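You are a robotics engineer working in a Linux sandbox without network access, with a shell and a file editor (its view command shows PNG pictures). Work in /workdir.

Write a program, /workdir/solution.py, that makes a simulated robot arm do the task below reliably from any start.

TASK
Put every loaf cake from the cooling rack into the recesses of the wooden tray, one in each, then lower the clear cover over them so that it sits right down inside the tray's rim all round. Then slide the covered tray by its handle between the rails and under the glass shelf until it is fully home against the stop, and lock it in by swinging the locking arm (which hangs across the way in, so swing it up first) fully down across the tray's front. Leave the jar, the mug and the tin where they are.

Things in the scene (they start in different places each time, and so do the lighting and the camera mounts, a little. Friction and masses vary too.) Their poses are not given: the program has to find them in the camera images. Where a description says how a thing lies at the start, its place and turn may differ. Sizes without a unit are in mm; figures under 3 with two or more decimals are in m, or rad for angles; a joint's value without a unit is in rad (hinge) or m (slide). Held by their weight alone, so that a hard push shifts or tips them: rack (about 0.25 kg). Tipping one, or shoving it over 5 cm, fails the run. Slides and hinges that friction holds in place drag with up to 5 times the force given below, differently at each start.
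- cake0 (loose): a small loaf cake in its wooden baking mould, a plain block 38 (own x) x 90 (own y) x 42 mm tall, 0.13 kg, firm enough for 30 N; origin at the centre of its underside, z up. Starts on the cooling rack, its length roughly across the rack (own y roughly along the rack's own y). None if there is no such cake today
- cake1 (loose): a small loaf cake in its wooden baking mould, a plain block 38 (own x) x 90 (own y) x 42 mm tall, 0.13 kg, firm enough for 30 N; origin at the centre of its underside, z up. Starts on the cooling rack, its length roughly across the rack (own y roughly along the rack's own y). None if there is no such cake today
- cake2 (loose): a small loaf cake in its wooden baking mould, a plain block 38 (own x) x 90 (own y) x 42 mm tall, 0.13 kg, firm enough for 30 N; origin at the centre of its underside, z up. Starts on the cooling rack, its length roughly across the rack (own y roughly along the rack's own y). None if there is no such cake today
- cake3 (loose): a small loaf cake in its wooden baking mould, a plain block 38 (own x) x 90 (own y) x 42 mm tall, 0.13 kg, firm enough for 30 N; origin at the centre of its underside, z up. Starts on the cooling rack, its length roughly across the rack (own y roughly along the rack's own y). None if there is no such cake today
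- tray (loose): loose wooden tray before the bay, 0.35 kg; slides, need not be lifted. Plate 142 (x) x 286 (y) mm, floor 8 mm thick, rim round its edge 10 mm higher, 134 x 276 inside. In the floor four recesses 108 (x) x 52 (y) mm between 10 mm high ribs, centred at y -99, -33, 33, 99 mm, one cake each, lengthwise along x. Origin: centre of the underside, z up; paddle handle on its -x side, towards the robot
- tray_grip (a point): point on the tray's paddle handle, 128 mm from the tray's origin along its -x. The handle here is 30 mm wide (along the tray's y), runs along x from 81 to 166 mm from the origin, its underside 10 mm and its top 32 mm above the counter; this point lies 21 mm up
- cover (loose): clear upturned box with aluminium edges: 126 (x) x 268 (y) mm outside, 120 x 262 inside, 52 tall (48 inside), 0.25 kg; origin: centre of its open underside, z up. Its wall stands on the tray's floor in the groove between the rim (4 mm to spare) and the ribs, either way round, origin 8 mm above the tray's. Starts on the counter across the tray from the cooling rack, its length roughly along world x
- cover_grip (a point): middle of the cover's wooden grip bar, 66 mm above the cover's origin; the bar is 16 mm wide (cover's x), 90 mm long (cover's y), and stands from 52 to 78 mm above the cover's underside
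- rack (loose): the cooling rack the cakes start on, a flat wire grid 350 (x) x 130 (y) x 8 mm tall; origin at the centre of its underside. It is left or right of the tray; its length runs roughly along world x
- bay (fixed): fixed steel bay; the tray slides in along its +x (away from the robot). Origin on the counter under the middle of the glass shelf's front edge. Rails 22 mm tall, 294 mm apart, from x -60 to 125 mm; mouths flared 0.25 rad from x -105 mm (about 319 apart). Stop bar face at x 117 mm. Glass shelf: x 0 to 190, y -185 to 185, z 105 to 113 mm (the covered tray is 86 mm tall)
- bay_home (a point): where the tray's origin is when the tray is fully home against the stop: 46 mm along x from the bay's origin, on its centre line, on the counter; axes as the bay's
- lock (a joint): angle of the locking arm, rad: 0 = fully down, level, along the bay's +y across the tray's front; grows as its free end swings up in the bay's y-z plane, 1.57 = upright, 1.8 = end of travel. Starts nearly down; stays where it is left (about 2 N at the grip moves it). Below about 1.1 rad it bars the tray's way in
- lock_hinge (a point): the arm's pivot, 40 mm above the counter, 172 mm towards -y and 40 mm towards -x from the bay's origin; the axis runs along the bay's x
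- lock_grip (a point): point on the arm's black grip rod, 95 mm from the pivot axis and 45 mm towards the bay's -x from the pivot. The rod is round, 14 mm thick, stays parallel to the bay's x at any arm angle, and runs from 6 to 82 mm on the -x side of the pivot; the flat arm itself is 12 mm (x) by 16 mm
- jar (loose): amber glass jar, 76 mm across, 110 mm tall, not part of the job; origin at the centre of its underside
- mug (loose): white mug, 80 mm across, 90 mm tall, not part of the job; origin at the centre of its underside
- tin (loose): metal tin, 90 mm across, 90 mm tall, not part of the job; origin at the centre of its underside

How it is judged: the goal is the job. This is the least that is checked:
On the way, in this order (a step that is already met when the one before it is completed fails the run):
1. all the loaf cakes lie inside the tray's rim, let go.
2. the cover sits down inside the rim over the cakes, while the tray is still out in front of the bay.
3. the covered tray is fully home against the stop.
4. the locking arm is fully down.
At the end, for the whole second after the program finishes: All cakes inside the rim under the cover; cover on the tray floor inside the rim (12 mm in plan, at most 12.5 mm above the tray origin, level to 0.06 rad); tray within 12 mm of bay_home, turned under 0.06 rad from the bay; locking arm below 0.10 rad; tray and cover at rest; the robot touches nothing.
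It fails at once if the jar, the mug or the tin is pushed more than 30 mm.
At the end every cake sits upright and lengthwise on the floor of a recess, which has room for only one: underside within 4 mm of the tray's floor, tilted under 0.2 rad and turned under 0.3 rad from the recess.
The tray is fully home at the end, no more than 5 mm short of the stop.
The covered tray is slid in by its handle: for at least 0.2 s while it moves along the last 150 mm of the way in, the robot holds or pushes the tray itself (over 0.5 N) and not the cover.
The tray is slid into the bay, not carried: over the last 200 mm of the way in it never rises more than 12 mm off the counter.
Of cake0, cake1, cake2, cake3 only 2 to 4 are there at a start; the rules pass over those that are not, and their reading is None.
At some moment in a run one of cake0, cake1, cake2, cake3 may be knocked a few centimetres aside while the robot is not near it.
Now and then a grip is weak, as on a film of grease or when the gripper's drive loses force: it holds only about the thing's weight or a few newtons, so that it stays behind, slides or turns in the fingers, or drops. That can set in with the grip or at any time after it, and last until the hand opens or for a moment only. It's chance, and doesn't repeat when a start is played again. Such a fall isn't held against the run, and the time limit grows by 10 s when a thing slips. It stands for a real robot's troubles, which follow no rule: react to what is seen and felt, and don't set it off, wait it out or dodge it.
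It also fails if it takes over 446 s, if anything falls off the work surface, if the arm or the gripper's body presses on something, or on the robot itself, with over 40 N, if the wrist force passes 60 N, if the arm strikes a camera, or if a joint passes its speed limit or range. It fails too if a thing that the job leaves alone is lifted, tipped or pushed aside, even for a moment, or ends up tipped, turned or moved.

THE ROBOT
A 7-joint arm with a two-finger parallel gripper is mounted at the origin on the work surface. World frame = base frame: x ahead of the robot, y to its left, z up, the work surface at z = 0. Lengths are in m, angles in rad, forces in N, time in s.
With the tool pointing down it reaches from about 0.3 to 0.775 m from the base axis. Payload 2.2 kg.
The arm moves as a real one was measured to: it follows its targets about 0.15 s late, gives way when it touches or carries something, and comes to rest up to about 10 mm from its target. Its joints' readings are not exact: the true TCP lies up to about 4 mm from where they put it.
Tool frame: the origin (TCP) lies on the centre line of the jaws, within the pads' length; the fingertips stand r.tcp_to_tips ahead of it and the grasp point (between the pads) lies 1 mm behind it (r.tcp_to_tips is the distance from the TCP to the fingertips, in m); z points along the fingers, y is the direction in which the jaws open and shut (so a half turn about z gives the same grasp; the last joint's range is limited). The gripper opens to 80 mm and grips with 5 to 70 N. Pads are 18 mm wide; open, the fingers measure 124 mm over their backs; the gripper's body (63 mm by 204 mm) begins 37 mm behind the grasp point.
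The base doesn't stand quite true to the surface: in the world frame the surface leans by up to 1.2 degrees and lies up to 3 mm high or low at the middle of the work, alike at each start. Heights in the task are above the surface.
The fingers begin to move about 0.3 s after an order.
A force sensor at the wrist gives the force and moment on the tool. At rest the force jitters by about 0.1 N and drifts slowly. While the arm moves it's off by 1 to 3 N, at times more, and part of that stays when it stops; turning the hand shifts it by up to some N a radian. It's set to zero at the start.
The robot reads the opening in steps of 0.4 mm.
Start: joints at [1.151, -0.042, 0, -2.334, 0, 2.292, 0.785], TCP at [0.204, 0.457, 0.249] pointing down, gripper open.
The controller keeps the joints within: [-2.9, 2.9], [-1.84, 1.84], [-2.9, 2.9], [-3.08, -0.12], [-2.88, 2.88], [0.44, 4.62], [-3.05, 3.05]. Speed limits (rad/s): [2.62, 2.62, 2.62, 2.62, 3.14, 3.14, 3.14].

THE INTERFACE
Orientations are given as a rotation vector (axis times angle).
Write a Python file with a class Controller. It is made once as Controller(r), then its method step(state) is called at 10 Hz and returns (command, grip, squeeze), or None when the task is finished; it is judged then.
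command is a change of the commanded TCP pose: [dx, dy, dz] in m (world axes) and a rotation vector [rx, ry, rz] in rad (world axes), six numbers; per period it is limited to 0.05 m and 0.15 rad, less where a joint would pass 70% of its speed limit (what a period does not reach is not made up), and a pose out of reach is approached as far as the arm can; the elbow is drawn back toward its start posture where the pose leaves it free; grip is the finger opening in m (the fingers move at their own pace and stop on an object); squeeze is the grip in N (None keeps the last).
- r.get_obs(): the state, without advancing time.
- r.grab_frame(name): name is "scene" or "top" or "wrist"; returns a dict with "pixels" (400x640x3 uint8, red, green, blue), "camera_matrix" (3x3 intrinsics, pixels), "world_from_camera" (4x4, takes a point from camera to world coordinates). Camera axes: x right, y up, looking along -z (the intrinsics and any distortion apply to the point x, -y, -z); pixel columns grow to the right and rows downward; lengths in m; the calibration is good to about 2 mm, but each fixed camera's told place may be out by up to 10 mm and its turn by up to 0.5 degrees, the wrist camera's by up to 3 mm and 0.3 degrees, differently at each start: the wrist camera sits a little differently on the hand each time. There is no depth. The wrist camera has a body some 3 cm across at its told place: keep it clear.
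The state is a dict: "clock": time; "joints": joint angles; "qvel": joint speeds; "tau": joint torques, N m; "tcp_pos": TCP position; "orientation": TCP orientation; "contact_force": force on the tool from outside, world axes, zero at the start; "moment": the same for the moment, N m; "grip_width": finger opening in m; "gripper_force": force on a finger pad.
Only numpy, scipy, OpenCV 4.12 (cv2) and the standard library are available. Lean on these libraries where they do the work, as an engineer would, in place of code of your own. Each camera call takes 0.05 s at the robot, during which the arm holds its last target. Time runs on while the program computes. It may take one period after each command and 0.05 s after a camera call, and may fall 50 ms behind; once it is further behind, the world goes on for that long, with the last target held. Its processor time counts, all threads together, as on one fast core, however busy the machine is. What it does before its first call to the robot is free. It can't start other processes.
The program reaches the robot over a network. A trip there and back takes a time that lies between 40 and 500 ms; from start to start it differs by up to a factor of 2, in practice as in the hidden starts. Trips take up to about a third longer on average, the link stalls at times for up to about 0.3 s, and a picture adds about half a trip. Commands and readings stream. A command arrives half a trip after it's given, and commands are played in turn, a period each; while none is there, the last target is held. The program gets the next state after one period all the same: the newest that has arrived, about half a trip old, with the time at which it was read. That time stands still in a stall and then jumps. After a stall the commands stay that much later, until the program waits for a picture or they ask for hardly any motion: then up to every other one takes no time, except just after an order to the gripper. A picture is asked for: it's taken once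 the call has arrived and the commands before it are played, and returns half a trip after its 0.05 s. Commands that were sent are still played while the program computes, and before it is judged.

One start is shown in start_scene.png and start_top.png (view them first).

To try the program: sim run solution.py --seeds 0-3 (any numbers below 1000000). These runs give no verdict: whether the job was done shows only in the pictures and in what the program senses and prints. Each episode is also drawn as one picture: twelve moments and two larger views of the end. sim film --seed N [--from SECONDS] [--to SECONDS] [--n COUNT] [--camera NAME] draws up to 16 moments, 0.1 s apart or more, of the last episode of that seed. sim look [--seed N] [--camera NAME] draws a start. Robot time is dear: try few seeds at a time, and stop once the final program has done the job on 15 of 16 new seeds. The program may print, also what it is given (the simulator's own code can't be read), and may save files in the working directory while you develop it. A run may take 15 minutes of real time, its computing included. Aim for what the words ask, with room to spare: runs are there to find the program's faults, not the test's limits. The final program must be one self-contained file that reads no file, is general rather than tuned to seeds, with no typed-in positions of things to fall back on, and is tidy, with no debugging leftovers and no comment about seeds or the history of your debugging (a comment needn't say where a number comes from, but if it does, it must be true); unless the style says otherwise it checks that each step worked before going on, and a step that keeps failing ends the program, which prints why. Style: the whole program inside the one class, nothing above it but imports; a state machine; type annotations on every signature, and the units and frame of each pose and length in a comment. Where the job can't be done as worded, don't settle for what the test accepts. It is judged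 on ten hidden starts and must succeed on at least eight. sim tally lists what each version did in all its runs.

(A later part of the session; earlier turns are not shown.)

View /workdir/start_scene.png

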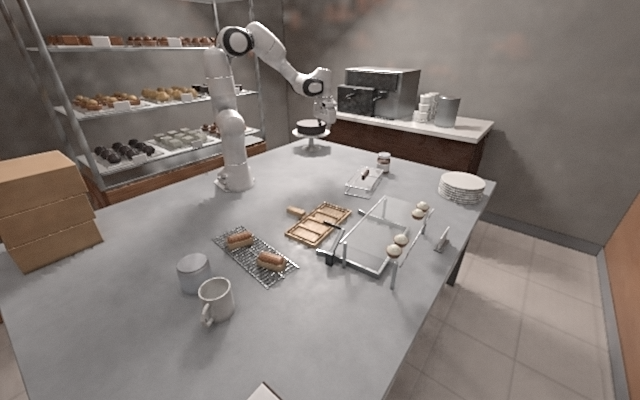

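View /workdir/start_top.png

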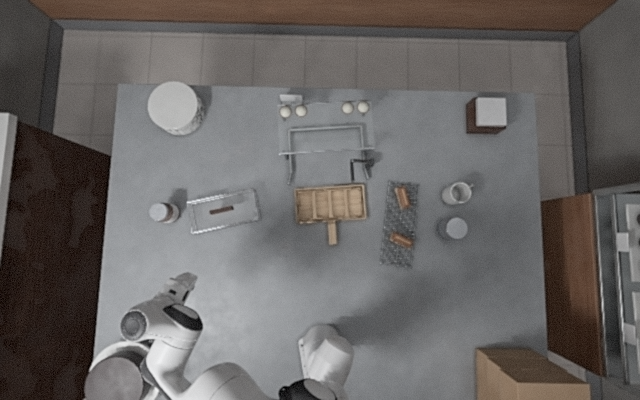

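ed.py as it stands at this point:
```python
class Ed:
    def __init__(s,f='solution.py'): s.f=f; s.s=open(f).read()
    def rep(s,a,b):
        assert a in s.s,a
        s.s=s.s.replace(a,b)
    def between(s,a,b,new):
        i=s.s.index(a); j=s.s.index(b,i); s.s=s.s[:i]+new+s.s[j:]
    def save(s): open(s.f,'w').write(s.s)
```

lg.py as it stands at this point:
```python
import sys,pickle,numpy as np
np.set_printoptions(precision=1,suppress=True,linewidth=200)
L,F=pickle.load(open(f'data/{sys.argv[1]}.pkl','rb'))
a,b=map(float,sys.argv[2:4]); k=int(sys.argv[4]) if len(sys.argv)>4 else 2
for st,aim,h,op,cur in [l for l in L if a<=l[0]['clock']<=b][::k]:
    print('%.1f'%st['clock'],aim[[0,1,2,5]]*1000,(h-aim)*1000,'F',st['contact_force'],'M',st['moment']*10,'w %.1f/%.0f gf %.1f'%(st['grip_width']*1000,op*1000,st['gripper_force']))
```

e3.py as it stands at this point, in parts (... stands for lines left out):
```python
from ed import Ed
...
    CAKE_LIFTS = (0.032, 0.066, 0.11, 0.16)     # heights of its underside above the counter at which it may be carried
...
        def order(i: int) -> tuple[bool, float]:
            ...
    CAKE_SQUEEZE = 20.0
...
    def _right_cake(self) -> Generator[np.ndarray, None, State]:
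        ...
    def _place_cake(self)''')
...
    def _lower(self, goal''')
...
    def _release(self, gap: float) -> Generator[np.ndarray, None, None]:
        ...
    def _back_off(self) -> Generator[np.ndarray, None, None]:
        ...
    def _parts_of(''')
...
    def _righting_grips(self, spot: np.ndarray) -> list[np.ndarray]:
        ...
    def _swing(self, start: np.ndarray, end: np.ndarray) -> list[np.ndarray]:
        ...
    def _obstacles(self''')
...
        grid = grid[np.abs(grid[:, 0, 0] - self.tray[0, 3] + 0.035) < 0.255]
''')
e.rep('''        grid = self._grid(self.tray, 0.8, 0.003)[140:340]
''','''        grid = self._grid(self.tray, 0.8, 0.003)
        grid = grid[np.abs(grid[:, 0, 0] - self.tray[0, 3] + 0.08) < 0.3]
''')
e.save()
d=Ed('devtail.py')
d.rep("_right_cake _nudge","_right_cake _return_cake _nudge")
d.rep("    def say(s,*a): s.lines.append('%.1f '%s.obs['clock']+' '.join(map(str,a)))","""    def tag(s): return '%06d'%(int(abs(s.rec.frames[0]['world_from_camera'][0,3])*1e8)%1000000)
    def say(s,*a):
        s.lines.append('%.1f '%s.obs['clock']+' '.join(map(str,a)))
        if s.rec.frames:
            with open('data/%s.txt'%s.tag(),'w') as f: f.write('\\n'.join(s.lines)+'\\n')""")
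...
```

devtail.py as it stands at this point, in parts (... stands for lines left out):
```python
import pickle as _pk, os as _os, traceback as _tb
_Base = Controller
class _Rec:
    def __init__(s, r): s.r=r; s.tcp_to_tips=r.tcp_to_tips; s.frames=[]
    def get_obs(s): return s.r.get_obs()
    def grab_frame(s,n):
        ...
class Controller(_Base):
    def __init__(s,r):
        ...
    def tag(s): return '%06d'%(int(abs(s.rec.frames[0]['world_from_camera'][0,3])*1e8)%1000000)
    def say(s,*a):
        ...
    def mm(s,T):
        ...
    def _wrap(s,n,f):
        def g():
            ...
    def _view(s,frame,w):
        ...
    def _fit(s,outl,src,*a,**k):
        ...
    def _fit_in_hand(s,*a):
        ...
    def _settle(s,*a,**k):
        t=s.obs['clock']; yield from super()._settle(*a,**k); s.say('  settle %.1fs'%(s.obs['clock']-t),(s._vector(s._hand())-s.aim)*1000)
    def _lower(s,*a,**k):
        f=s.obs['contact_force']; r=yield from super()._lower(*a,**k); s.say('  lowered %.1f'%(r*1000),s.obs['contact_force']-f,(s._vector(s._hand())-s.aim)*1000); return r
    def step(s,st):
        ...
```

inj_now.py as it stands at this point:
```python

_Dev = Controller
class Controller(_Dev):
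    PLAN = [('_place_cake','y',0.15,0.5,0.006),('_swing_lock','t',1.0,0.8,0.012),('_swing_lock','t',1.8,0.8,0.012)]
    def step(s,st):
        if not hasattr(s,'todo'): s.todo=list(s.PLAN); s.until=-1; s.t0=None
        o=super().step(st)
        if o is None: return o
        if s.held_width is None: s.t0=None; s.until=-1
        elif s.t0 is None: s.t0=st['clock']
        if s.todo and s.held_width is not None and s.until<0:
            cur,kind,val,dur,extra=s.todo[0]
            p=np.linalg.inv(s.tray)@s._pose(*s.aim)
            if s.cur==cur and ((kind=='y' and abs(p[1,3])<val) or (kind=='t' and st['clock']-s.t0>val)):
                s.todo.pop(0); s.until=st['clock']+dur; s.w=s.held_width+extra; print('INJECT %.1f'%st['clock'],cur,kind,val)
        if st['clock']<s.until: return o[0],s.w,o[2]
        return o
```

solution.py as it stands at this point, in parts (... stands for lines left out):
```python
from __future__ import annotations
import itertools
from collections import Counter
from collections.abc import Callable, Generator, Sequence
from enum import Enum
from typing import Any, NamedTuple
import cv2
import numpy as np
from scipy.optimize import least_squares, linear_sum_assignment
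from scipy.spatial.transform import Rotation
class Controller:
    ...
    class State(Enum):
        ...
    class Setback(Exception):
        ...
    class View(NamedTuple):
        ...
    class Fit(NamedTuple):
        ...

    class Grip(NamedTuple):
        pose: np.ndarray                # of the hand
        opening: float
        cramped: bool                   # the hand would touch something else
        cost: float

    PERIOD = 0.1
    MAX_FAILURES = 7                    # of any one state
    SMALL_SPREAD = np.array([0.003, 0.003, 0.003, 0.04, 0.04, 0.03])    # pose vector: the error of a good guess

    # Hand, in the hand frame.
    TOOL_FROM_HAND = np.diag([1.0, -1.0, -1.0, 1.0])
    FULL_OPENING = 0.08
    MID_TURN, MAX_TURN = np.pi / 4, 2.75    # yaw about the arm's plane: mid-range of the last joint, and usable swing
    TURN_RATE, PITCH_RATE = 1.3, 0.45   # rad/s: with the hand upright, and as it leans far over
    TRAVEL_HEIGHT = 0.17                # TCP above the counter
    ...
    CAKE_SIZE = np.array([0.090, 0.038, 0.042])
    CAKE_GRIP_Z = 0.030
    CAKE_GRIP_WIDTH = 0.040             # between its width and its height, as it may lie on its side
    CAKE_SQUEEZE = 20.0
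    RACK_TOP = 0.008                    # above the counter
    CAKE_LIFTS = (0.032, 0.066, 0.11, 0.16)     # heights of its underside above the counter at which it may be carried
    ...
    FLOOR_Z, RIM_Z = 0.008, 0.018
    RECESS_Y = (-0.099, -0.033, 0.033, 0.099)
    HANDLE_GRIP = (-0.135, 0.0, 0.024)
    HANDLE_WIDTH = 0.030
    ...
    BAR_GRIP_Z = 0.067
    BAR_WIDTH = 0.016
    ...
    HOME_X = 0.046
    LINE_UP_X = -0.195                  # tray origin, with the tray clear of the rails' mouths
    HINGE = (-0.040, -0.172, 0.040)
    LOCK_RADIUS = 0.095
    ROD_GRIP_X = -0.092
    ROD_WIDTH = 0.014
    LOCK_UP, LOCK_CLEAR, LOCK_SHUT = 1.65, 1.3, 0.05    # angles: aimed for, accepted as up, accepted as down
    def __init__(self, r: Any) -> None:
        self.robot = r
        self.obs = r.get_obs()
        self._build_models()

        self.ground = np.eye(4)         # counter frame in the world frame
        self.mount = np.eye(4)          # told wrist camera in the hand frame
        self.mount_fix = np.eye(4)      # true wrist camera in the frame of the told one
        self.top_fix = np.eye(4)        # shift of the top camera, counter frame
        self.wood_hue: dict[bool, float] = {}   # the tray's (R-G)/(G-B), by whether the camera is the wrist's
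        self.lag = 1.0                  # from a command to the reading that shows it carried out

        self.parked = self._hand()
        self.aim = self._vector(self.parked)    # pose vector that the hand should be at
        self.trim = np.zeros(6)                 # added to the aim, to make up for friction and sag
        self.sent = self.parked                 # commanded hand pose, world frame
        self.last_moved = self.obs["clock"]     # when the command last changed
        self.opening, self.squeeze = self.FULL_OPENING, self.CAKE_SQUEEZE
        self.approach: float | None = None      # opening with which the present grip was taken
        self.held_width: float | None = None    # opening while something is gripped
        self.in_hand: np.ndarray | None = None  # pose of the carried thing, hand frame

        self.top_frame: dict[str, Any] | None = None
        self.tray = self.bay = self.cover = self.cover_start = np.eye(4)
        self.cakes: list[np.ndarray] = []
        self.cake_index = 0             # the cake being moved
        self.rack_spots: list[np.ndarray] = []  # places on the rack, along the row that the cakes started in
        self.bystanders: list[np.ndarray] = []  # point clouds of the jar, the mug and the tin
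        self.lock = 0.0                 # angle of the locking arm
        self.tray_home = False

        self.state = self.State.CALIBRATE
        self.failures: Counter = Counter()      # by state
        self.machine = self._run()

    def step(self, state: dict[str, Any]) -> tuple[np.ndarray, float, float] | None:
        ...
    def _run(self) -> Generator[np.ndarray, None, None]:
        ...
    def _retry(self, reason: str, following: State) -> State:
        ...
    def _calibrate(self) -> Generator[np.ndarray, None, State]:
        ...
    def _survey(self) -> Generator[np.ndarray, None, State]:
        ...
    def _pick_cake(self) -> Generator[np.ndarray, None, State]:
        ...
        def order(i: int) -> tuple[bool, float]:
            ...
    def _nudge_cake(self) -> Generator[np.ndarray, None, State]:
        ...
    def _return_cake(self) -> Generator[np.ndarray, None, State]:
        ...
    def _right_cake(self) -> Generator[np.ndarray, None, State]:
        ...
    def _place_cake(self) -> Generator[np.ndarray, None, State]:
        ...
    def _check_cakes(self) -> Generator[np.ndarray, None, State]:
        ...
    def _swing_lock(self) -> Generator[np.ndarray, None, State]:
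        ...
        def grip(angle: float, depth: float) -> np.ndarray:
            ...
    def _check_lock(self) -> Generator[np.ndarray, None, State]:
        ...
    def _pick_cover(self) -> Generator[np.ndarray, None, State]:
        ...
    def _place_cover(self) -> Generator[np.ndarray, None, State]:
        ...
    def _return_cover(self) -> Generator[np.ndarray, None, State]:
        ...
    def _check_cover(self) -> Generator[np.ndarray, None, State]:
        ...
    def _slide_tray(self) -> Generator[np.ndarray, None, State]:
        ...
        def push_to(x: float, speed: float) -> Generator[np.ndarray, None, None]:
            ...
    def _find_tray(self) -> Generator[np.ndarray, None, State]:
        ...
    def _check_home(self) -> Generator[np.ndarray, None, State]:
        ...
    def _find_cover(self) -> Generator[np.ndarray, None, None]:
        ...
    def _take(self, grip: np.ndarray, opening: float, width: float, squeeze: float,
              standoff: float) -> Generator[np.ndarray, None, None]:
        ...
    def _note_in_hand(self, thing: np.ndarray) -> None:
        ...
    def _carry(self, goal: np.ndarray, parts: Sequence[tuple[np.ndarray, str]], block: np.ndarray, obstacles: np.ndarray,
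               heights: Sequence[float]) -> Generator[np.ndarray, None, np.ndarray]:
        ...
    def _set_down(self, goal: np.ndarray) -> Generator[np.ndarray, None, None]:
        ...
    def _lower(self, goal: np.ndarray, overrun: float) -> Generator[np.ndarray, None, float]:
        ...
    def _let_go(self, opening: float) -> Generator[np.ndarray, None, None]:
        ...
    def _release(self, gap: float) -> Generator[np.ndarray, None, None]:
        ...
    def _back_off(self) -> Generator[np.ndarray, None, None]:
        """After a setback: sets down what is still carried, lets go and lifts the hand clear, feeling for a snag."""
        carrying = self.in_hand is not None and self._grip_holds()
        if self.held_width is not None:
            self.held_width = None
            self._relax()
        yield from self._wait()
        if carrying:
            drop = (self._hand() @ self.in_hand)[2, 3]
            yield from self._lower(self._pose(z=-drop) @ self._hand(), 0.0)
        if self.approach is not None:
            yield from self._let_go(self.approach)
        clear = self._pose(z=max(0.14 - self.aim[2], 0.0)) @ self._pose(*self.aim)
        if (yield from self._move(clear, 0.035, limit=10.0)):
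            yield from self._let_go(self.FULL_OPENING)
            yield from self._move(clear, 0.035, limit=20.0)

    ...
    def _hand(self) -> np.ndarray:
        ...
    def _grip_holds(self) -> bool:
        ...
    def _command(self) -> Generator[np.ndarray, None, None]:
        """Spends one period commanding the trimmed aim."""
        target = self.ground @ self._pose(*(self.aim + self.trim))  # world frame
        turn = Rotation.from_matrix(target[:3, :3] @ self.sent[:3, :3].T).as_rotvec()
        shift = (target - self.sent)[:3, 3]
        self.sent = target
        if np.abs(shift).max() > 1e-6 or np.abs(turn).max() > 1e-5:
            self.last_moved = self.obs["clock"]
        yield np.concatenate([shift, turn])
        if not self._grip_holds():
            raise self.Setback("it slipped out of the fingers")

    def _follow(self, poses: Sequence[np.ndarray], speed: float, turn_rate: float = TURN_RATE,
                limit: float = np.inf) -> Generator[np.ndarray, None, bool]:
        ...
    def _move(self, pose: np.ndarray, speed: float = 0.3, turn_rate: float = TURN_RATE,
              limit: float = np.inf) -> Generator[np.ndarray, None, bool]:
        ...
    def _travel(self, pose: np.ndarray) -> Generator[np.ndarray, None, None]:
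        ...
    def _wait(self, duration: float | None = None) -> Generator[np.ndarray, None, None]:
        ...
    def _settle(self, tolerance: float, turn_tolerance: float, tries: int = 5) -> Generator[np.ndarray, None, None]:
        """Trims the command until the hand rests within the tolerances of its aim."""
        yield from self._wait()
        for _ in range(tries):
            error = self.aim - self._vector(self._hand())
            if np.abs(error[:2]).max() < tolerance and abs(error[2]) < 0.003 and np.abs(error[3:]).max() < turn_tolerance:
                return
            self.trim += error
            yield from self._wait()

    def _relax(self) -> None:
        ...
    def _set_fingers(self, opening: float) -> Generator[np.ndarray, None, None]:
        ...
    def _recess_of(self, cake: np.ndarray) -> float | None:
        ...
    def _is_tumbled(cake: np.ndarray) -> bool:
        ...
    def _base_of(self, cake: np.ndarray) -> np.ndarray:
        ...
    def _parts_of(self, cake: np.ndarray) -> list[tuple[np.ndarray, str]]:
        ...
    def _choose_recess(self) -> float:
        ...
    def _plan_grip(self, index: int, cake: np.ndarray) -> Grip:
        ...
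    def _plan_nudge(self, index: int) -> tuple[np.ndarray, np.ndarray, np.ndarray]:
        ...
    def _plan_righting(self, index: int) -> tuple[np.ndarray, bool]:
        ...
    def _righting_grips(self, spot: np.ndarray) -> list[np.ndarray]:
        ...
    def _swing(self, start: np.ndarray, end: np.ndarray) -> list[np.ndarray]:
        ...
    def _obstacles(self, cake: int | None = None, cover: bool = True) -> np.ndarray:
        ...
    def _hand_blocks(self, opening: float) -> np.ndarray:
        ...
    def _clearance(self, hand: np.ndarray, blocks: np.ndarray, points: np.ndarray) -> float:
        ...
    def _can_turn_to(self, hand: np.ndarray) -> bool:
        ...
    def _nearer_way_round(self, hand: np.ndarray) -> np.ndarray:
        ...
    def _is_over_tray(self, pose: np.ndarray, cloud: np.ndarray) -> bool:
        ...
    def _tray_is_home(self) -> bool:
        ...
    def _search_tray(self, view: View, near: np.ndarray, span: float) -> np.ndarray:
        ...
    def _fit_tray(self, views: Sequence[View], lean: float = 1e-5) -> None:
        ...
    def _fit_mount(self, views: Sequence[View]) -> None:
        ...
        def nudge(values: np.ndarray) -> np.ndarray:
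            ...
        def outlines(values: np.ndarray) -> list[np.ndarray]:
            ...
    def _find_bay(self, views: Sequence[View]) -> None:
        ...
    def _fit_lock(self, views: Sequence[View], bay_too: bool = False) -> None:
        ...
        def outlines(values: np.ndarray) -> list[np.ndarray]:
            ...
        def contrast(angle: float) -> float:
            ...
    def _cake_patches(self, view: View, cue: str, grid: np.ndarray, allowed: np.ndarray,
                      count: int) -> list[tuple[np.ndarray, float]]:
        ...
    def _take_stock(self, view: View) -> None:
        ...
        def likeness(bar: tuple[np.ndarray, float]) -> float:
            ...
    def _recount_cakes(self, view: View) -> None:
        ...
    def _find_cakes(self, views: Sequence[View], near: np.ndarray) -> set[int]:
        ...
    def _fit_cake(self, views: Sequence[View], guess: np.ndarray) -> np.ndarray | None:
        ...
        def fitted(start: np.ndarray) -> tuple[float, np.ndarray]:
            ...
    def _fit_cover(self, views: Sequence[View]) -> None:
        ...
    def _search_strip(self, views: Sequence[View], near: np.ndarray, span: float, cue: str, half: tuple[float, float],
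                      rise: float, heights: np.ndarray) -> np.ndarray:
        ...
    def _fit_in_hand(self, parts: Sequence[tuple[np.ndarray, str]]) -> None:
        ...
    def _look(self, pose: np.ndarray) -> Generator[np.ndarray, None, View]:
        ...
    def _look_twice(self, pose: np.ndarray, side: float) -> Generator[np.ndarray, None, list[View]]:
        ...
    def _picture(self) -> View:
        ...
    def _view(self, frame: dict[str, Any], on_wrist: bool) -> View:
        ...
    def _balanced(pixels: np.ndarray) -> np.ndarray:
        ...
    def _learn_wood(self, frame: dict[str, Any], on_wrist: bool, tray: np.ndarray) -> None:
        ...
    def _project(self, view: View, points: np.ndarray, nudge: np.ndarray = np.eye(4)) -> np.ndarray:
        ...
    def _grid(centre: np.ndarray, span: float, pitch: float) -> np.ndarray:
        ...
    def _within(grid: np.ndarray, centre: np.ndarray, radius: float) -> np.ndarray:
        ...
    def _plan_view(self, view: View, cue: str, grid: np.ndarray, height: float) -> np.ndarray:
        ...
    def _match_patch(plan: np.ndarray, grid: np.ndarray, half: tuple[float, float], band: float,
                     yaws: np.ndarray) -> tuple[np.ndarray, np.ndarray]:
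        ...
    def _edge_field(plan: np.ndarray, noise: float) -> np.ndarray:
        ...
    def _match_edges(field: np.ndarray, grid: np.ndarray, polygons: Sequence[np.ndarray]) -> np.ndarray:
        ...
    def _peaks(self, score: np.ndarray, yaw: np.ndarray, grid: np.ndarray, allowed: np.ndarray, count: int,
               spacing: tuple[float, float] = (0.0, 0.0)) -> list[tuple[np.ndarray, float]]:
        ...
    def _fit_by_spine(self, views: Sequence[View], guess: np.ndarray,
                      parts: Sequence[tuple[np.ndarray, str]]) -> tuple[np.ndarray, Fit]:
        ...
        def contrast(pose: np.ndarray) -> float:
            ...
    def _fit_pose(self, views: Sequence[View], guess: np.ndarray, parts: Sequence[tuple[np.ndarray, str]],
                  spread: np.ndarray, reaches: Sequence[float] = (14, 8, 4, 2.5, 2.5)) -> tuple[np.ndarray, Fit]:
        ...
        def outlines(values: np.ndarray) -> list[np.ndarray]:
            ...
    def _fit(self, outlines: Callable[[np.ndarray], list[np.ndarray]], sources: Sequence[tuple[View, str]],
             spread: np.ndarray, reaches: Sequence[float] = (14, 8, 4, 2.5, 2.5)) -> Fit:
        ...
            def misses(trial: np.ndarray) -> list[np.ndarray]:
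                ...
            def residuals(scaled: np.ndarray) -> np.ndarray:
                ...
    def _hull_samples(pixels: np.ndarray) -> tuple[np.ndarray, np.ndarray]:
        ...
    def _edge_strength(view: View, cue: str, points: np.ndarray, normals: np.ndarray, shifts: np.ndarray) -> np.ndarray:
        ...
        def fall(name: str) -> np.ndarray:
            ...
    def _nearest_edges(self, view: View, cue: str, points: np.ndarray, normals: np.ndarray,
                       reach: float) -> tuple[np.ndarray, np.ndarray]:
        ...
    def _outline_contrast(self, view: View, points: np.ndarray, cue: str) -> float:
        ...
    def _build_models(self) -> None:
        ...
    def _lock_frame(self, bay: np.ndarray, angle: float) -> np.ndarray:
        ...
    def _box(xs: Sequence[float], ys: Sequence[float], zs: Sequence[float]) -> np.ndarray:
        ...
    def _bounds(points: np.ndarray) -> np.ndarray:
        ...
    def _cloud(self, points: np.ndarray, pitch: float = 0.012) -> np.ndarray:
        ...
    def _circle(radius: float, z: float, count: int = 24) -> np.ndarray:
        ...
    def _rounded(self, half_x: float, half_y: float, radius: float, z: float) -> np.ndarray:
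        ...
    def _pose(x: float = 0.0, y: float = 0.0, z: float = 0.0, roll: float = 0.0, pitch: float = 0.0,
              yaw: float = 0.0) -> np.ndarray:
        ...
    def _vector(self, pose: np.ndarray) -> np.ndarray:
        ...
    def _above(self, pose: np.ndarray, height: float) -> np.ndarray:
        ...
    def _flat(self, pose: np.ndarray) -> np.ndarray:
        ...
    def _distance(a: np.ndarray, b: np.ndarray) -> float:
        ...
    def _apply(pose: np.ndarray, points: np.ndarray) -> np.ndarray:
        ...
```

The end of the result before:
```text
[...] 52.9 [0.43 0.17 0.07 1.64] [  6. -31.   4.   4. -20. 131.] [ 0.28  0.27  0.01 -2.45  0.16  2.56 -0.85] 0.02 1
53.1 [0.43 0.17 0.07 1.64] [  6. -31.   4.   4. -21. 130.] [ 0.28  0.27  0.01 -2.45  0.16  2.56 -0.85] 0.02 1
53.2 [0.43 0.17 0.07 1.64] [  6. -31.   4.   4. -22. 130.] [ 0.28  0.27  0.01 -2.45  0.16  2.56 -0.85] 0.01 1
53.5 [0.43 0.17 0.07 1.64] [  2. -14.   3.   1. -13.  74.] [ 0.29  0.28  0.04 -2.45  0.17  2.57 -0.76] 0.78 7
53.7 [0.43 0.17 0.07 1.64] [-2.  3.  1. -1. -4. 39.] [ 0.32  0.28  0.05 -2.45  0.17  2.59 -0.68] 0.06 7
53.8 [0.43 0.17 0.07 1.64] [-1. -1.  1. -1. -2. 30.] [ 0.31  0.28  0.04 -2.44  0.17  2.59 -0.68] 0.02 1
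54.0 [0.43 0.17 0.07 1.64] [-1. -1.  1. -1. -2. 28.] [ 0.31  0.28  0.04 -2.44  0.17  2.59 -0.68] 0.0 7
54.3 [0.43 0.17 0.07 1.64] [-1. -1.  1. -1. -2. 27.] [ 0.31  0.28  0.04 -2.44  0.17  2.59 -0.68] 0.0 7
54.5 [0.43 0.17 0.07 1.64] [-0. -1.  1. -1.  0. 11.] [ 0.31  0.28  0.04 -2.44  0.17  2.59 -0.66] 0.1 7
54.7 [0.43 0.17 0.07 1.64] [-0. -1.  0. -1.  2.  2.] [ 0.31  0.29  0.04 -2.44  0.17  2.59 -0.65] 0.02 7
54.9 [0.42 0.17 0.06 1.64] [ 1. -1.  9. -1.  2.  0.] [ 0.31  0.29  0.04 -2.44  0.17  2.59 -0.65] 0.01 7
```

```bash
cd /workdir && cat > e4.py <<'E'
from ed import Ed
e=Ed()
e.rep('''        if self.held_width is not None:
            self.held_width = None
            self._relax()
        yield from self._wait()
        if carrying:''','''        self.held_width = None
        yield from self._wait()
        if carrying:''')
e.between('''        """Spends one period commanding the trimmed aim."""''','''        if not self._grip_holds():
            raise''','''        """Spends one period commanding the trimmed aim, or as much of the way there as the controller takes at once."""
        target = self.ground @ self._pose(*(self.aim + self.trim))  # world frame
        turn = Rotation.from_matrix(target[:3, :3] @ self.sent[:3, :3].T).as_rotvec()
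        shift = (target - self.sent)[:3, 3]
        size = max(np.linalg.norm(shift) / self.MAX_SHIFT, np.linalg.norm(turn) / self.MAX_TWIST)
        shift, turn = shift / max(size, 1.0), turn / max(size, 1.0)
        self.sent[:3, :3] = Rotation.from_rotvec(turn).as_matrix() @ self.sent[:3, :3]
        self.sent[:3, 3] += shift
        if size > 1e-4:
            self.last_moved = self.obs["clock"]
        yield np.concatenate([shift, turn])
''')
e.rep('''        self.sent = self.parked                 # commanded''','''        self.sent = self.parked.copy()          # commanded''')
e.rep('''    PERIOD = 0.1
''','''    PERIOD = 0.1
    MAX_SHIFT, MAX_TWIST = 0.033, 0.135     # of the command in one period
    MAX_TRIM = np.array([0.014, 0.014, 0.014, 0.06, 0.06, 0.06])       # pose vector: the most that friction and sag explain
''')
e.rep('''            self.trim += error
''','''            self.trim += error
            if np.any(np.abs(self.trim) > self.MAX_TRIM):   # the controller has cut a command short
                self.sent, self.trim = self.ground @ self._hand(), np.zeros(6)
''')
e.save()
d=Ed('devtail.py')
d.rep("(s._vector(s._hand())-s.aim)*1000)\n    def _lower","(s._vector(s._hand())-s.aim)*1000,'trim',s.trim*1000)\n    def _lower")
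d.save()
E
python3 e4.py && source injf.sh && inj 13 "[('_place_cake','y',0.15,0.5,0.006),('_swing_lock','t',1.0,0.8,0.012),('_swing_lock','t',1.8,0.8,0.012)]"; grep -v 'fit#' data/694106.txt | cut -c1-200
```

```text
seed 13: ran (295.9 s, 9.17 s of it while the program computed)
  peaks (forces smoothed over 0.04 s; joint_speed as a share of its limit): {'wrist_N': 19.67, 'joint_speed': 0.54}
  printed:
    INJECT 27.1 _place_cake y 0.15
    33 s: trouble trying to put a cake into a recess: it slipped out of the fingers
    36 s: trouble trying to check the cakes: the last one moved does not sit in a recess
    40 s: trouble trying to pick up a cake: it is not where it was last seen
    60 s: trouble trying to pick up a cake: the fingers shut to 42 mm with 7 N
    INJECT 191.2 _swing_lock t 1.0
    INJECT 267.0 _swing_lock t 1.8
    274 s: trouble trying to swing the locking arm: it slipped out of the fingers
    277 s: trouble trying to check the locking arm: it stands at 0.39 rad
    294 s: done; 2 cakes are covered, home and locked in
    TAG 694106 cakes [   -0.1  -100.      8.3    31.1    17.3 -3127.5] [  -0.9   97.9    9.4  -10.6   23.  3136.8] cover [  -0.8    0.9    8.1   -2.    -1.9 1568.9] tray [46.   1.7 -0.1 -0.  -0.   2.3] lock -0.022
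seed 13 drawn, picture: /workdir/pics/film_15_13.png
1 run
0.0 == _calibrate
12.3 lag 0.69 ground [ 0.   0.  -1.7 19.2 -7.3 -0. ] fix [-1.6  0.6 -0.  -3.1  0.2  0.1] top [-8.7 -5.6] tray [ 557.3   63.4    0.     0.     0.  -111.1] bay [762.4  44.1   0.7   0.    0.  -39.6] rel 
12.3 == _survey
12.3 [-277.2  220.6    8.     0.     0.  1711.1] [-146.7  241.2    8.     0.     0.  1951.1]
12.3 == _pick_cake
22.1   settle 1.4s [-0.4 -0.3  0.6  0.1  0.2  0.2] trim [  4.2   3.4  -2.6 -16.3  -5.2  11.6]
23.7   settle 0.1s [ 0.1  0.   0.4 -0.  -0.3  2.3] trim [  4.2   3.4  -2.6 -16.3  -5.2  11.6]
24.8 == _place_cake
26.5   in hand [  0.    0.3 -30.5  -1.9  -3.2  -4.1]
28.4 SETBACK it slipped out of the fingers
28.4 == _back_off
33.1 == _check_cakes
36.3 [-275.5  221.4    7.8  -34.1   16.1 1703.1] [ -45.1    4.4   63.3   10.4    6.7 2725. ]
36.3 == _pick_cake
40.1 == _survey
42.4 [-275.5  221.4    7.8  -34.1   16.1 1703.1] [-156.    80.     8.     0.     0.  1952.4]
42.4 == _pick_cake
52.3   settle 1.7s [-0.4 -0.5  0.7  0.1  2.   0.5] trim [  4.4   1.6  -2.9 -15.5 -10.6   7.4]
53.9   settle 0.1s [ 0.2 -0.1  0.4  0.   1.   0.6] trim [  4.4   1.6  -2.9 -15.5 -10.6   7.4]
55.0 SETBACK the fingers shut to 42 mm with 7 N
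55.0 == _back_off
60.3 == _pick_cake
70.3   settle 2.9s [-0.6 -1.5  1.5  1.3  5.9  8.4] trim [ 1.4  3.8 -2.4 -6.2 -3.9 -6.6]
71.9   settle 0.1s [-0.2 -0.9  1.1  2.7  7.   8.3] trim [ 1.4  3.8 -2.4 -6.2 -3.9 -6.6]
73.0 == _place_cake
74.7   in hand [  1.8   0.2 -30.8  -1.3 -11.1  -3.4]
78.7   in hand [  2.3   0.2 -30.7  -0.8 -18.   -3.4]
80.3   settle 1.3s [-1.  -1.1  0.   4.3 -0.6  3.2] trim [  5.7  -1.2  -1.4 -12.5  25.7  11.7]
82.5   lowered 0.9 [-0.8 -0.3  3.9] [ 0.6 -0.   0.  -0.2  2.  -0.1]
84.4 == _check_cakes
88.0 [   -0.3   -99.2     8.3    13.8    13.1 -3130.3] [ -125.8    90.9    18.9 -1508.     -4.6  1964.2]
88.0 == _pick_cake
97.0   settle 1.4s [-0.7  0.   0.7 -0.2  0.1  0.3] trim [  4.7   0.6  -2.8 -17.5  16.4  -2. ]
98.6   settle 0.1s [ 0.2  0.   0.5 -0.4  0.7 -0.4] trim [  4.7   0.6  -2.8 -17.5  16.4  -2. ]
99.7 == _return_cake
101.3   in hand [  0.3   2.6 -30.3  11.   -7.1 -33.2]
104.7   settle 2.1s [ -2.8  -2.5   0.2   2.   -1.1 -11.5] trim [ 0.3  0.  -0.2 -1.2  1.2 -0.1]
106.9   lowered 3.6 [-0.5 -0.3  6. ] [ 0.1 -0.  -0.  -0.1  0.2 -4.2]
109.0 == _right_cake
115.7   settle 3.3s [-1.  -0.2  0.3  3.3 -0.1 -7.8] trim [  3.2   0.5  -4.1 -15.2   5.8  12.7]
117.4   settle 0.1s [ 0.4 -1.6 -0.6  9.3 -3.5 -6. ] trim [  3.2   0.5  -4.1 -15.2   5.8  12.7]
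130.3   settle 4.1s [ 0.6  0.2  0.2 -4.1 10.   0.4] trim [ 3.2  0.9 -0.9 -9.   6.2 -5.1]
132.6   lowered -1.8 [-0.1 -0.  -0.1] [0.  0.2 0.3 2.4 0.4 2.9]
143.9   settle 3.0s [-0.5 -0.6 -0.6 -1.   2.7 -2.6] trim [ 0.4  1.6 -3.9 14.  -5.7 21. ]
145.6   settle 0.1s [-0.2  0.7 -1.9  8.7  4.   5.4] trim [ 0.4  1.6 -3.9 14.  -5.7 21. ]
153.4   settle 1.5s [ 2.6  1.8 -2.4  8.2 -1.5  2.8] trim [  3.7   3.2  -0.5 -26.5  -6.5  11.6]
155.3   lowered -1.4 [ 0.5 -0.6  2.7] [-0.7 -0.9  3.6  5.9  5.1  3.2]
159.4 == _pick_cake
166.8   settle 1.4s [-0.7  0.1  0.7 -0.2 -5.2  4.6] trim [  4.8   2.6  -2.6 -17.6  15.2   1.9]
168.4   settle 0.1s [ 0.2  0.4  0.5 -0.7 -3.9  4.3] trim [  4.8   2.6  -2.6 -17.6  15.2   1.9]
169.6 == _place_cake
170.9   in hand [ -0.5   0.2 -30.4   2.7  11.8  -0.6]
173.4   in hand [ -0.5   0.3 -30.4   2.6  17.3  -4.1]
176.0   settle 2.3s [ 0.5 -1.   0.2  1.6  1.3  3. ] trim [  3.5  -0.1  -0.2   3.  -10.3  12.7]
177.9   lowered 2.5 [-1.5 -0.6  4.3] [ -1.8  -1.4   5.5   8.6 -17.8   2.9]
179.7 == _check_cakes
183.0 [   -0.    -99.9     8.3    29.8    19.7 -3124.7] [  -0.6   97.8    9.4   -8.3   33.1 3135.1]
183.0 == _swing_lock
187.4   settle 2.2s [-0.1  0.6 -0.2 -0.6 -0.1  1. ] trim [  8.1   0.1  -2.8 -20.8  24.6  10.1]
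188.8   settle 0.1s [ 0.9  0.8 -0.2 -3.9  1.6  0.1] trim [  8.1   0.1  -2.8 -20.8  24.6  10.1]
195.4 == _check_lock
199.0 tray in bay [-205.6   11.3   -0.7    0.    -0.   -73.2] lock 1.515
199.0 == _check_cakes
202.6 [   -0.1  -100.      8.3    31.1    17.3 -3127.5] [  -0.9   97.9    9.4  -10.6   23.  3136.8]
202.6 == _pick_cover
212.0   settle 2.8s [-0.3  1.3  2.  -0.4 -5.4 -5.8] trim [  2.8  -4.7  -0.2 -17.9   0.   10.1]
213.5   settle 0.1s [-0.6  1.8  2.5 -1.5 -7.2 -7. ] trim [  2.8  -4.7  -0.2 -17.9   0.   10.1]
214.8 == _place_cover
216.4   in hand [ -2.9   0.6 -69.8   3.4  10.8   2.7]
221.7   in hand [ -3.1   0.5 -69.7   2.9  13.1   4.2]
224.8   settle 2.1s [  0.8  -0.    1.  -10.9  -1.2  -0.8] trim [ 3.8  0.8  1.4  6.  -5.7  8.9]
225.3   in hand [ -3.2   0.5 -69.7   2.4  13.    4.1]
229.2   settle 2.4s [ 0.6  0.1 -0.8  0.2 -0.   0.1] trim [  3.6   0.2   0.1 -22.5  -8.    7.4]
231.4   lowered 0.0 [-0.6 -0.1  3.3] [ 0.4  0.  -0.  -2.3  0.2  0.3]
233.3 == _check_cover
236.7 cover [  -0.8    0.9    8.1   -2.    -1.9 1568.9]
236.7 == _slide_tray
241.4   settle 1.5s [-0.2 -0.2  2.4  1.9 -1.5  0.1] trim [ 4.1  0.6 -1.1 -9.1 18.7  8.3]
243.0   settle 0.1s [-1.3 -0.8  2.5  1.1 -1.8 -0.5] trim [ 4.1  0.6 -1.1 -9.1 18.7  8.3]
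248.0   settle 0.8s [ 0.4  1.1  2.1 -5.1  5.  -3.2] trim [ 6.  -1.9 -3.2 -1.1 -0.1 20.4]
257.7 tray in bay [44.6  1.5 -0.7 -0.  -0.   0.4] lock 1.515
257.7 == _check_home
259.5 tray in bay [45.9  1.3 -0.1 -0.  -0.  -0.9] lock 1.515
259.5 == _swing_lock
262.5   settle 1.4s [-0.1 -0.3  0.4  7.4 -2.2  0.9] trim [  4.6  -0.9  -1.7 -10.   26.5  11.9]
263.9   settle 0.1s [-0.2  0.4 -0.5  3.7 -0.9  1. ] trim [  4.6  -0.9  -1.7 -10.   26.5  11.9]
268.7 SETBACK it slipped out of the fingers
268.7 == _back_off
274.0 == _check_lock
277.4 tray in bay [45.9  1.3 -0.1 -0.  -0.  -0.9] lock 0.394
277.4 == _swing_lock
280.7   settle 1.4s [-1.5  0.6  1.9  7.3 -3.7  0.4] trim [ 5.2 -0.  -0.5 -7.8 21.1 13.6]
282.1   settle 0.1s [-1.8  0.8  2.2  7.4 -1.7  1.8] trim [ 5.2 -0.  -0.5 -7.8 21.1 13.6]
290.3 == _check_lock
294.2 tray in bay [46.   1.7 -0.1 -0.  -0.   2.3] lock -0.022
```

```bash
cd /workdir && sim film --seed 13 --from 106 --to 160 --n 16 --camera wrist; grep 'fit#' data/694106.txt | sed -n '/^8[0-9]\./,/^16[0-9]\./p' | cut -c1-200; python3 lg.py 694106 117 134 5;  python3 lg.py 694106 150 157 3
```

View /workdir/pics/film_15_13.png

```text
picture: /workdir/pics/part_2_13.png
88.0   fit#25 ['warm', 'warm', 'warm'] [99 99 58 69] [100 100  36  36] [ 0.1  0.  -0.1  0.   0.   7.5]
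88.0   fit#25 ['grey', 'grey'] [100 100] [100 100] [-2.7  1.9 -0.2  0.   0.5 -8.2]
88.0   fit#25 ['grey', 'grey', 'red'] [100 100  91  94  72  91] [100 100 100 100 100 100] [ -0.1  -2.1   0.5 -46.2  13.    7.8]
92.3   fit#27 ['grey', 'grey'] [72 80] [100 100] [ -5.8   0.7 -12.8  -0.2  -0.2  12. ]
92.3   fit#27 ['grey', 'grey', 'red'] [69 82 66 56 44 51] [100 100 100 100 100 100] [ 0.9  0.7  2.6 15.2 -2.  -0.4]
92.3   fit#27 ['red', 'red'] [80 80] [100 100] [ -3.2  -5.5   1.3   9.5   0.3 -89.9]
92.3   fit#27 ['red', 'red', 'any'] [83 90 87 71] [100 100 100 100] [ -0.5   3.9  -0.5  32.5  -2.5 111.7]
92.3   fit#27 ['red', 'red'] [82 72] [100 100] [ 4.  -5.7  0.9 -8.6  1.8 78.1]
92.3   fit#27 ['red', 'red', 'any'] [56 47 37 44] [100 100 100 100] [  1.5   5.2   4.8  12.    9.5 -33.1]
95.2   fit#28 ['red', 'any'] [70 67] [100 100] [  1.   -1.5   0.4  19.4  -3.2 -52.7]
101.3   fit#29 ['red', 'any'] [49 56] [70 61] [ -0.    2.2   0.2  10.4  -5.8 -33.2]
162.6   fit#31 ['grey', 'grey'] [100 100] [100 100] [ -1.5  -0.6   0.2   0.    1.2 -34.3]
117.0 [ 450.   303.3   30.  2200.6] [ 0.9 -2.5  1.5  9.8 -5.1 -5.3] F [ 1.2 -1.8 -1. ] M [-9.4 -6.5 -0.2] w 68.0/68 gf 0.0
117.5 [ 450.   303.3   30.  2200.6] [ 0.5 -1.6 -0.6  9.  -3.3 -5.9] F [ 1.2 -1.6 -0.8] M [-9.5 -6.6 -0.2] w 68.0/0 gf 0.0
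118.0 [ 450.   303.3   30.  2200.6] [ 0.6 -1.2 -0.5  7.4 -2.5 -4.7] F [ 0.8 -1.6 -0.2] M [-9.5 -6.5 -0.1] w 68.0/0 gf 0.0
118.5 [ 450.   303.3   30.  2200.6] [ 0.6 -0.9 -0.5  6.4 -1.9 -3.9] F [ 1.  -2.1 -0.3] M [-9.6 -5.8  0.2] w 42.0/0 gf 19.8
119.0 [ 450.   303.3   61.7 2200.6] [  0.7  -0.8 -32.2   6.1  -1.8  -3.7] F [ 1.1 -2.  -0.3] M [-10.1  -5.8   0.5] w 42.0/0 gf 19.8
119.5 [ 450.   303.4   98.  2184.6] [  6.2   2.9 -57.5 -23.6  -8.3  34.9] F [ 0.4 -0.9 -1.4] M [-11.8  -8.1  -0.3] w 42.0/0 gf 19.8
120.0 [ 449.2  304.6   98.  1998.9] [  10.8    2.3  -15.9  -42.2 -118.3  232.3] F [ 1.5 -1.8 -2.9] M [-11.4  -7.5  -0.3] w 42.0/0 gf 19.8
120.5 [ 448.4  305.9   98.  1813.1] [   5.8   -0.1  -10.    -9.9 -165.6  268.6] F [ 0.3 -2.  -2.1] M [-11.7  -6.   -0.2] w 42.0/0 gf 19.8
121.0 [ 447.7  307.1   98.  1627.4] [   4.5    2.1   -9.6   -5.5 -167.5  274.1] F [ 0.9 -0.9 -1.5] M [-10.4  -3.3  -0.1] w 42.0/0 gf 19.8
121.5 [ 446.9  308.4   98.  1441.7] [   4.3    3.1   -9.8    0.7 -181.   268.8] F [-0.3 -0.5 -2.5] M [-9.  -1.2 -0.1] w 42.0/0 gf 19.8
122.0 [ 446.1  309.6   98.  1256. ] [   4.3    2.5  -10.3   10.8 -162.   255.2] F [ 0.5 -0.6 -1.8] M [-6.5  0.3  0.1] w 42.0/0 gf 19.8
122.5 [ 445.3  310.9   98.  1070.2] [   5.4    1.8  -10.4   -4.4 -153.6  253.7] F [-0.5 -1.  -2.4] M [-3.9  1.   0. ] w 42.0/0 gf 19.8
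123.0 [444.6 312.1  98.  884.5] [   3.5    0.4   -8.5  -11.8 -166.   256.5] F [-0.4 -0.2 -2.8] M [-1.6  0.9  0. ] w 42.0/0 gf 19.8
123.5 [443.8 313.4  98.  698.8] [   0.1   -1.2   -2.5    0.4 -168.8  251.8] F [ 0.1 -1.  -2.1] M [ 0.3 -0.3  0.1] w 42.0/0 gf 19.8
124.0 [443.  314.6  98.  513.1] [   0.2   -1.    -3.4    4.6 -169.   252.9] F [ 0.7  0.6 -2.2] M [ 1.9 -2.2 -0.1] w 42.0/0 gf 19.8
124.5 [442.2 315.9  98.  327.3] [   2.4   -4.5   -3.4  -22.5 -172.4  265.9] F [ 0.6  1.7 -0.8] M [ 3.  -4.1 -0.1] w 42.0/0 gf 19.8
125.0 [441.5 317.1  98.  141.6] [   3.4   -6.    -4.3  -27.8 -173.7  258.1] F [ 1.8  0.8 -2. ] M [ 3.2 -6.6 -0.3] w 42.0/0 gf 19.8
125.5 [440.7 318.4  98.  -44.1] [   3.7   -6.5   -5.3  -26.1 -180.5  259.2] F [ 1.7  0.6 -2.1] M [ 2.3 -9.  -0.3] w 42.0/0 gf 19.8
126.0 [ 440.2  319.1   90.5 -155.6] [   3.4   -6.3    0.9  -24.3 -135.6  183.1] F [ 1.5  0.5 -1.3] M [  0.7 -11.2  -0.4] w 42.0/0 gf 19.8
126.5 [ 440.2  319.1   88.  -155.6] [  3.1  -5.6  -0.4 -21.3 -35.1  28.9] F [ 2.6  0.4 -1.8] M [ -1.5 -12.8  -0.4] w 42.0/0 gf 19.8
127.0 [ 440.2  319.1   88.  -155.6] [  1.3  -1.4  -5.2 -12.3 -14.5  20.1] F [ 2.3  0.8 -2.6] M [ -1.7 -12.8  -0.4] w 42.0/0 gf 19.8
127.5 [ 440.2  319.1   88.  -155.6] [ 0.7 -0.  -3.9 -3.8 -5.4 18.1] F [ 2.1  0.7 -1.9] M [ -1.9 -12.9  -0.4] w 42.0/0 gf 19.8
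128.0 [ 440.2  319.1   88.  -155.6] [ 0.2 -0.3 -3.4 -5.4 -1.9 17.9] F [ 1.9  0.5 -2.1] M [ -1.9 -12.9  -0.4] w 42.0/0 gf 19.8
128.5 [ 440.2  319.1   88.  -155.6] [-0.1 -0.6 -3.  -6.8  0.6 17.7] F [ 2.   0.5 -2. ] M [ -1.9 -13.   -0.4] w 42.0/0 gf 19.8
129.0 [ 440.2  319.1   88.  -155.6] [ 0.7 -1.2 -1.9 -9.6  4.7  3.4] F [ 2.5  0.9 -2. ] M [ -2.1 -13.   -0.4] w 42.0/0 gf 19.8
129.5 [ 440.2  319.1   88.  -155.6] [ 0.5 -0.  -0.8 -5.7  8.3  0.8] F [ 2.   0.7 -1.9] M [ -2.  -13.1  -0.5] w 42.0/0 gf 19.8
130.0 [ 440.2  319.1   88.  -155.6] [ 0.6  0.3 -0.1 -3.8  9.8  0.4] F [ 2.2  0.5 -2.2] M [ -2.2 -13.   -0.4] w 42.0/0 gf 19.8
130.5 [ 440.2  319.1   82.5 -155.6] [ 0.6  0.2  5.8 -4.3 10.1  0.5] F [ 1.9  0.6 -1.9] M [ -2.1 -13.1  -0.4] w 42.0/0 gf 19.8
131.0 [ 440.2  319.1   73.5 -155.6] [ 0.1 -0.3 12.5 -6.9 11.2 -0.7] F [ 2.   0.4 -1.8] M [ -2.1 -13.   -0.5] w 42.0/0 gf 19.8
131.5 [ 440.2  319.1   68.  -155.6] [ -0.6  -0.6   8.7 -10.2  11.   -5. ] F [ 1.9  1.  -2.5] M [ -2.1 -13.1  -0.5] w 42.0/0 gf 19.8
132.0 [ 439.1  318.3   70.8 -163.3] [0.1 0.2 0.2 1.4 0.2 1.2] F [ 1.7  0.6 -1. ] M [ -1.8 -11.3  -0.6] w 42.0/0 gf 19.8
132.5 [ 439.1  318.3   70.8 -163.3] [0.1 0.2 0.3 2.3 0.4 2.8] F [ 2.4  0.4 -2. ] M [ -2.1 -13.1  -0.4] w 42.0/0 gf 19.8
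133.0 [ 439.2  318.5   71.2 -160.3] [-0.  -0.   0.1 -0.1  0.   0.1] F [ 2.   0.8 -2.2] M [ -2.1 -13.1  -0.5] w 42.0/67 gf 19.8
133.5 [ 439.2  318.5   71.2 -160.3] [-0.1  0.3  0.4  2.   0.7  1.8] F [ 2.   0.8 -2.1] M [ -2.1 -13.1  -0.5] w 42.0/67 gf 19.8
150.1 [ 447.2  307.8   98.  2003.4] [   0.5    2.2   -9.8   41.   228.3 -103.3] F [-0.4 -1.3 -2. ] M [-3.3 -1.7 -0.1] w 37.8/0 gf 20.0
150.4 [ 448.   306.5   98.  2062.5] [   1.2    1.    -7.1   21.3  235.2 -104.5] F [ 0.2 -0.9 -1.8] M [-5.3 -2.6 -0.2] w 37.8/0 gf 20.0
150.7 [ 448.9  305.1   98.  2121.7] [  -2.6   -2.7   -5.5   15.9  246.5 -102.1] F [-0.1 -1.4 -2.6] M [-7.1 -3.2  0. ] w 37.8/0 gf 20.0
151.0 [ 449.7  303.7   98.  2180.9] [  -3.4   -3.3   -5.7   20.9  253.2 -102.3] F [ 0.5 -1.6 -2.5] M [-8.5 -4.8 -0.2] w 37.8/0 gf 20.0
151.3 [ 450.   303.3   84.8 2200.6] [ -3.1  -4.    6.8  27.  178.2 -64.1] F [ 0.4 -1.5 -3.1] M [-9.7 -6.5 -0.2] w 37.8/0 gf 20.0
151.6 [ 450.   303.3   58.2 2200.6] [-2.3 -5.1 32.5 32.1 66.2 -8.5] F [ 1.3 -2.2 -2.2] M [-10.3  -7.5  -0.1] w 37.8/0 gf 20.0
151.9 [ 450.   303.3   45.  2200.6] [-4.4 -4.5 28.6 38.2 27.8  6.4] F [ 0.6 -1.2 -2.2] M [-11.2  -8.5  -0.1] w 37.8/0 gf 20.0
152.2 [ 450.   303.3   45.  2200.6] [-6.4 -3.1  6.7 46.   7.   7.3] F [ 1.7 -2.5 -2.4] M [-11.2  -9.   -0.3] w 37.8/0 gf 20.0
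152.5 [ 450.   303.3   45.  2200.6] [-4.1 -1.9 -3.9 42.5  0.4  8.3] F [ 0.8 -1.4 -2.1] M [-11.   -9.   -0.4] w 37.8/0 gf 20.0
152.8 [ 450.   303.3   45.  2200.6] [-3.2 -1.7 -3.4 40.3  0.9  9.5] F [ 0.8 -2.  -2.6] M [-11.3  -8.9  -0.3] w 37.8/0 gf 20.0
153.1 [ 450.   303.3   45.  2200.6] [ 0.4  0.3 -2.9 21.1  0.3  5.2] F [ 1.8 -1.  -3.1] M [-11.2  -8.9  -0.8] w 37.8/0 gf 20.0
153.4 [ 450.   303.3   43.2 2200.6] [ 2.6  1.8 -0.6  8.2 -1.5  2.8] F [ 1.  -1.6 -2.3] M [-11.6  -8.3  -0.3] w 37.8/0 gf 20.0
153.7 [ 450.   303.3   37.7 2200.6] [ 2.6  1.8  4.9  7.9 -1.6  2.8] F [ 1.  -1.6 -2.4] M [-11.7  -8.3  -0.3] w 37.8/0 gf 20.0
154.0 [ 450.   303.3   32.3 2200.6] [2.  1.2 9.4 7.6 0.6 2.9] F [ 1.1 -1.5 -2.1] M [-11.6  -8.3  -0.2] w 37.8/0 gf 20.0
154.3 [ 450.   303.3   26.8 2200.6] [ 0.9  0.3 10.5  7.6  3.1  2.6] F [ 0.5 -1.6 -2.5] M [-11.5  -8.3  -0.2] w 37.8/0 gf 20.0
154.6 [ 450.   303.3   25.  2200.6] [-0.4 -0.6  6.6  8.5  4.3  1.4] F [ 0.9 -1.7 -2.4] M [-11.7  -8.3  -0.2] w 37.8/0 gf 20.0
154.9 [ 450.   303.3   25.  2200.6] [-0.6 -0.9  4.5  8.   5.4  1.4] F [ 1.  -1.9 -2.4] M [-11.5  -8.2  -0.3] w 37.8/0 gf 20.0
155.2 [ 450.   303.3   25.  2200.6] [-0.7 -0.9  3.6  5.9  5.2  3.2] F [ 1.  -2.3  0.5] M [-8.6 -5.9  0.1] w 37.8/0 gf 20.0
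155.5 [ 449.4  302.3   28.6 2203.9] [-0.   0.   0.  -0.  -0.4 -0.2] F [ 1.1 -2.3  0.3] M [-8.8 -6.1  0.2] w 37.8/0 gf 20.0
155.8 [ 449.4  302.3   28.6 2203.9] [-0.   0.1  0.  -0.3 -0.9 -0.3] F [ 1. -2.  0.] M [-9.5 -6.6  0.2] w 37.8/63 gf 20.0
156.1 [ 449.4  302.3   28.6 2203.9] [-0.   0.1  0.  -0.3 -0.9 -0.3] F [ 1.  -2.2 -0.1] M [-9.4 -6.6  0.2] w 37.8/63 gf 20.0
156.4 [ 449.4  302.3   28.6 2203.9] [-0.2  0.4  0.1 -0.5 -1.2  0.4] F [ 0.7 -1.9 -0.9] M [-9.4 -6.6 -0.2] w 51.0/63 gf 0.0
156.7 [ 449.4  302.3   28.6 2203.9] [-0.2  0.5  0.1 -0.6 -1.3  0.5] F [ 1.1 -1.8 -0.6] M [-9.4 -6.5 -0.2] w 62.7/63 gf 0.0
```

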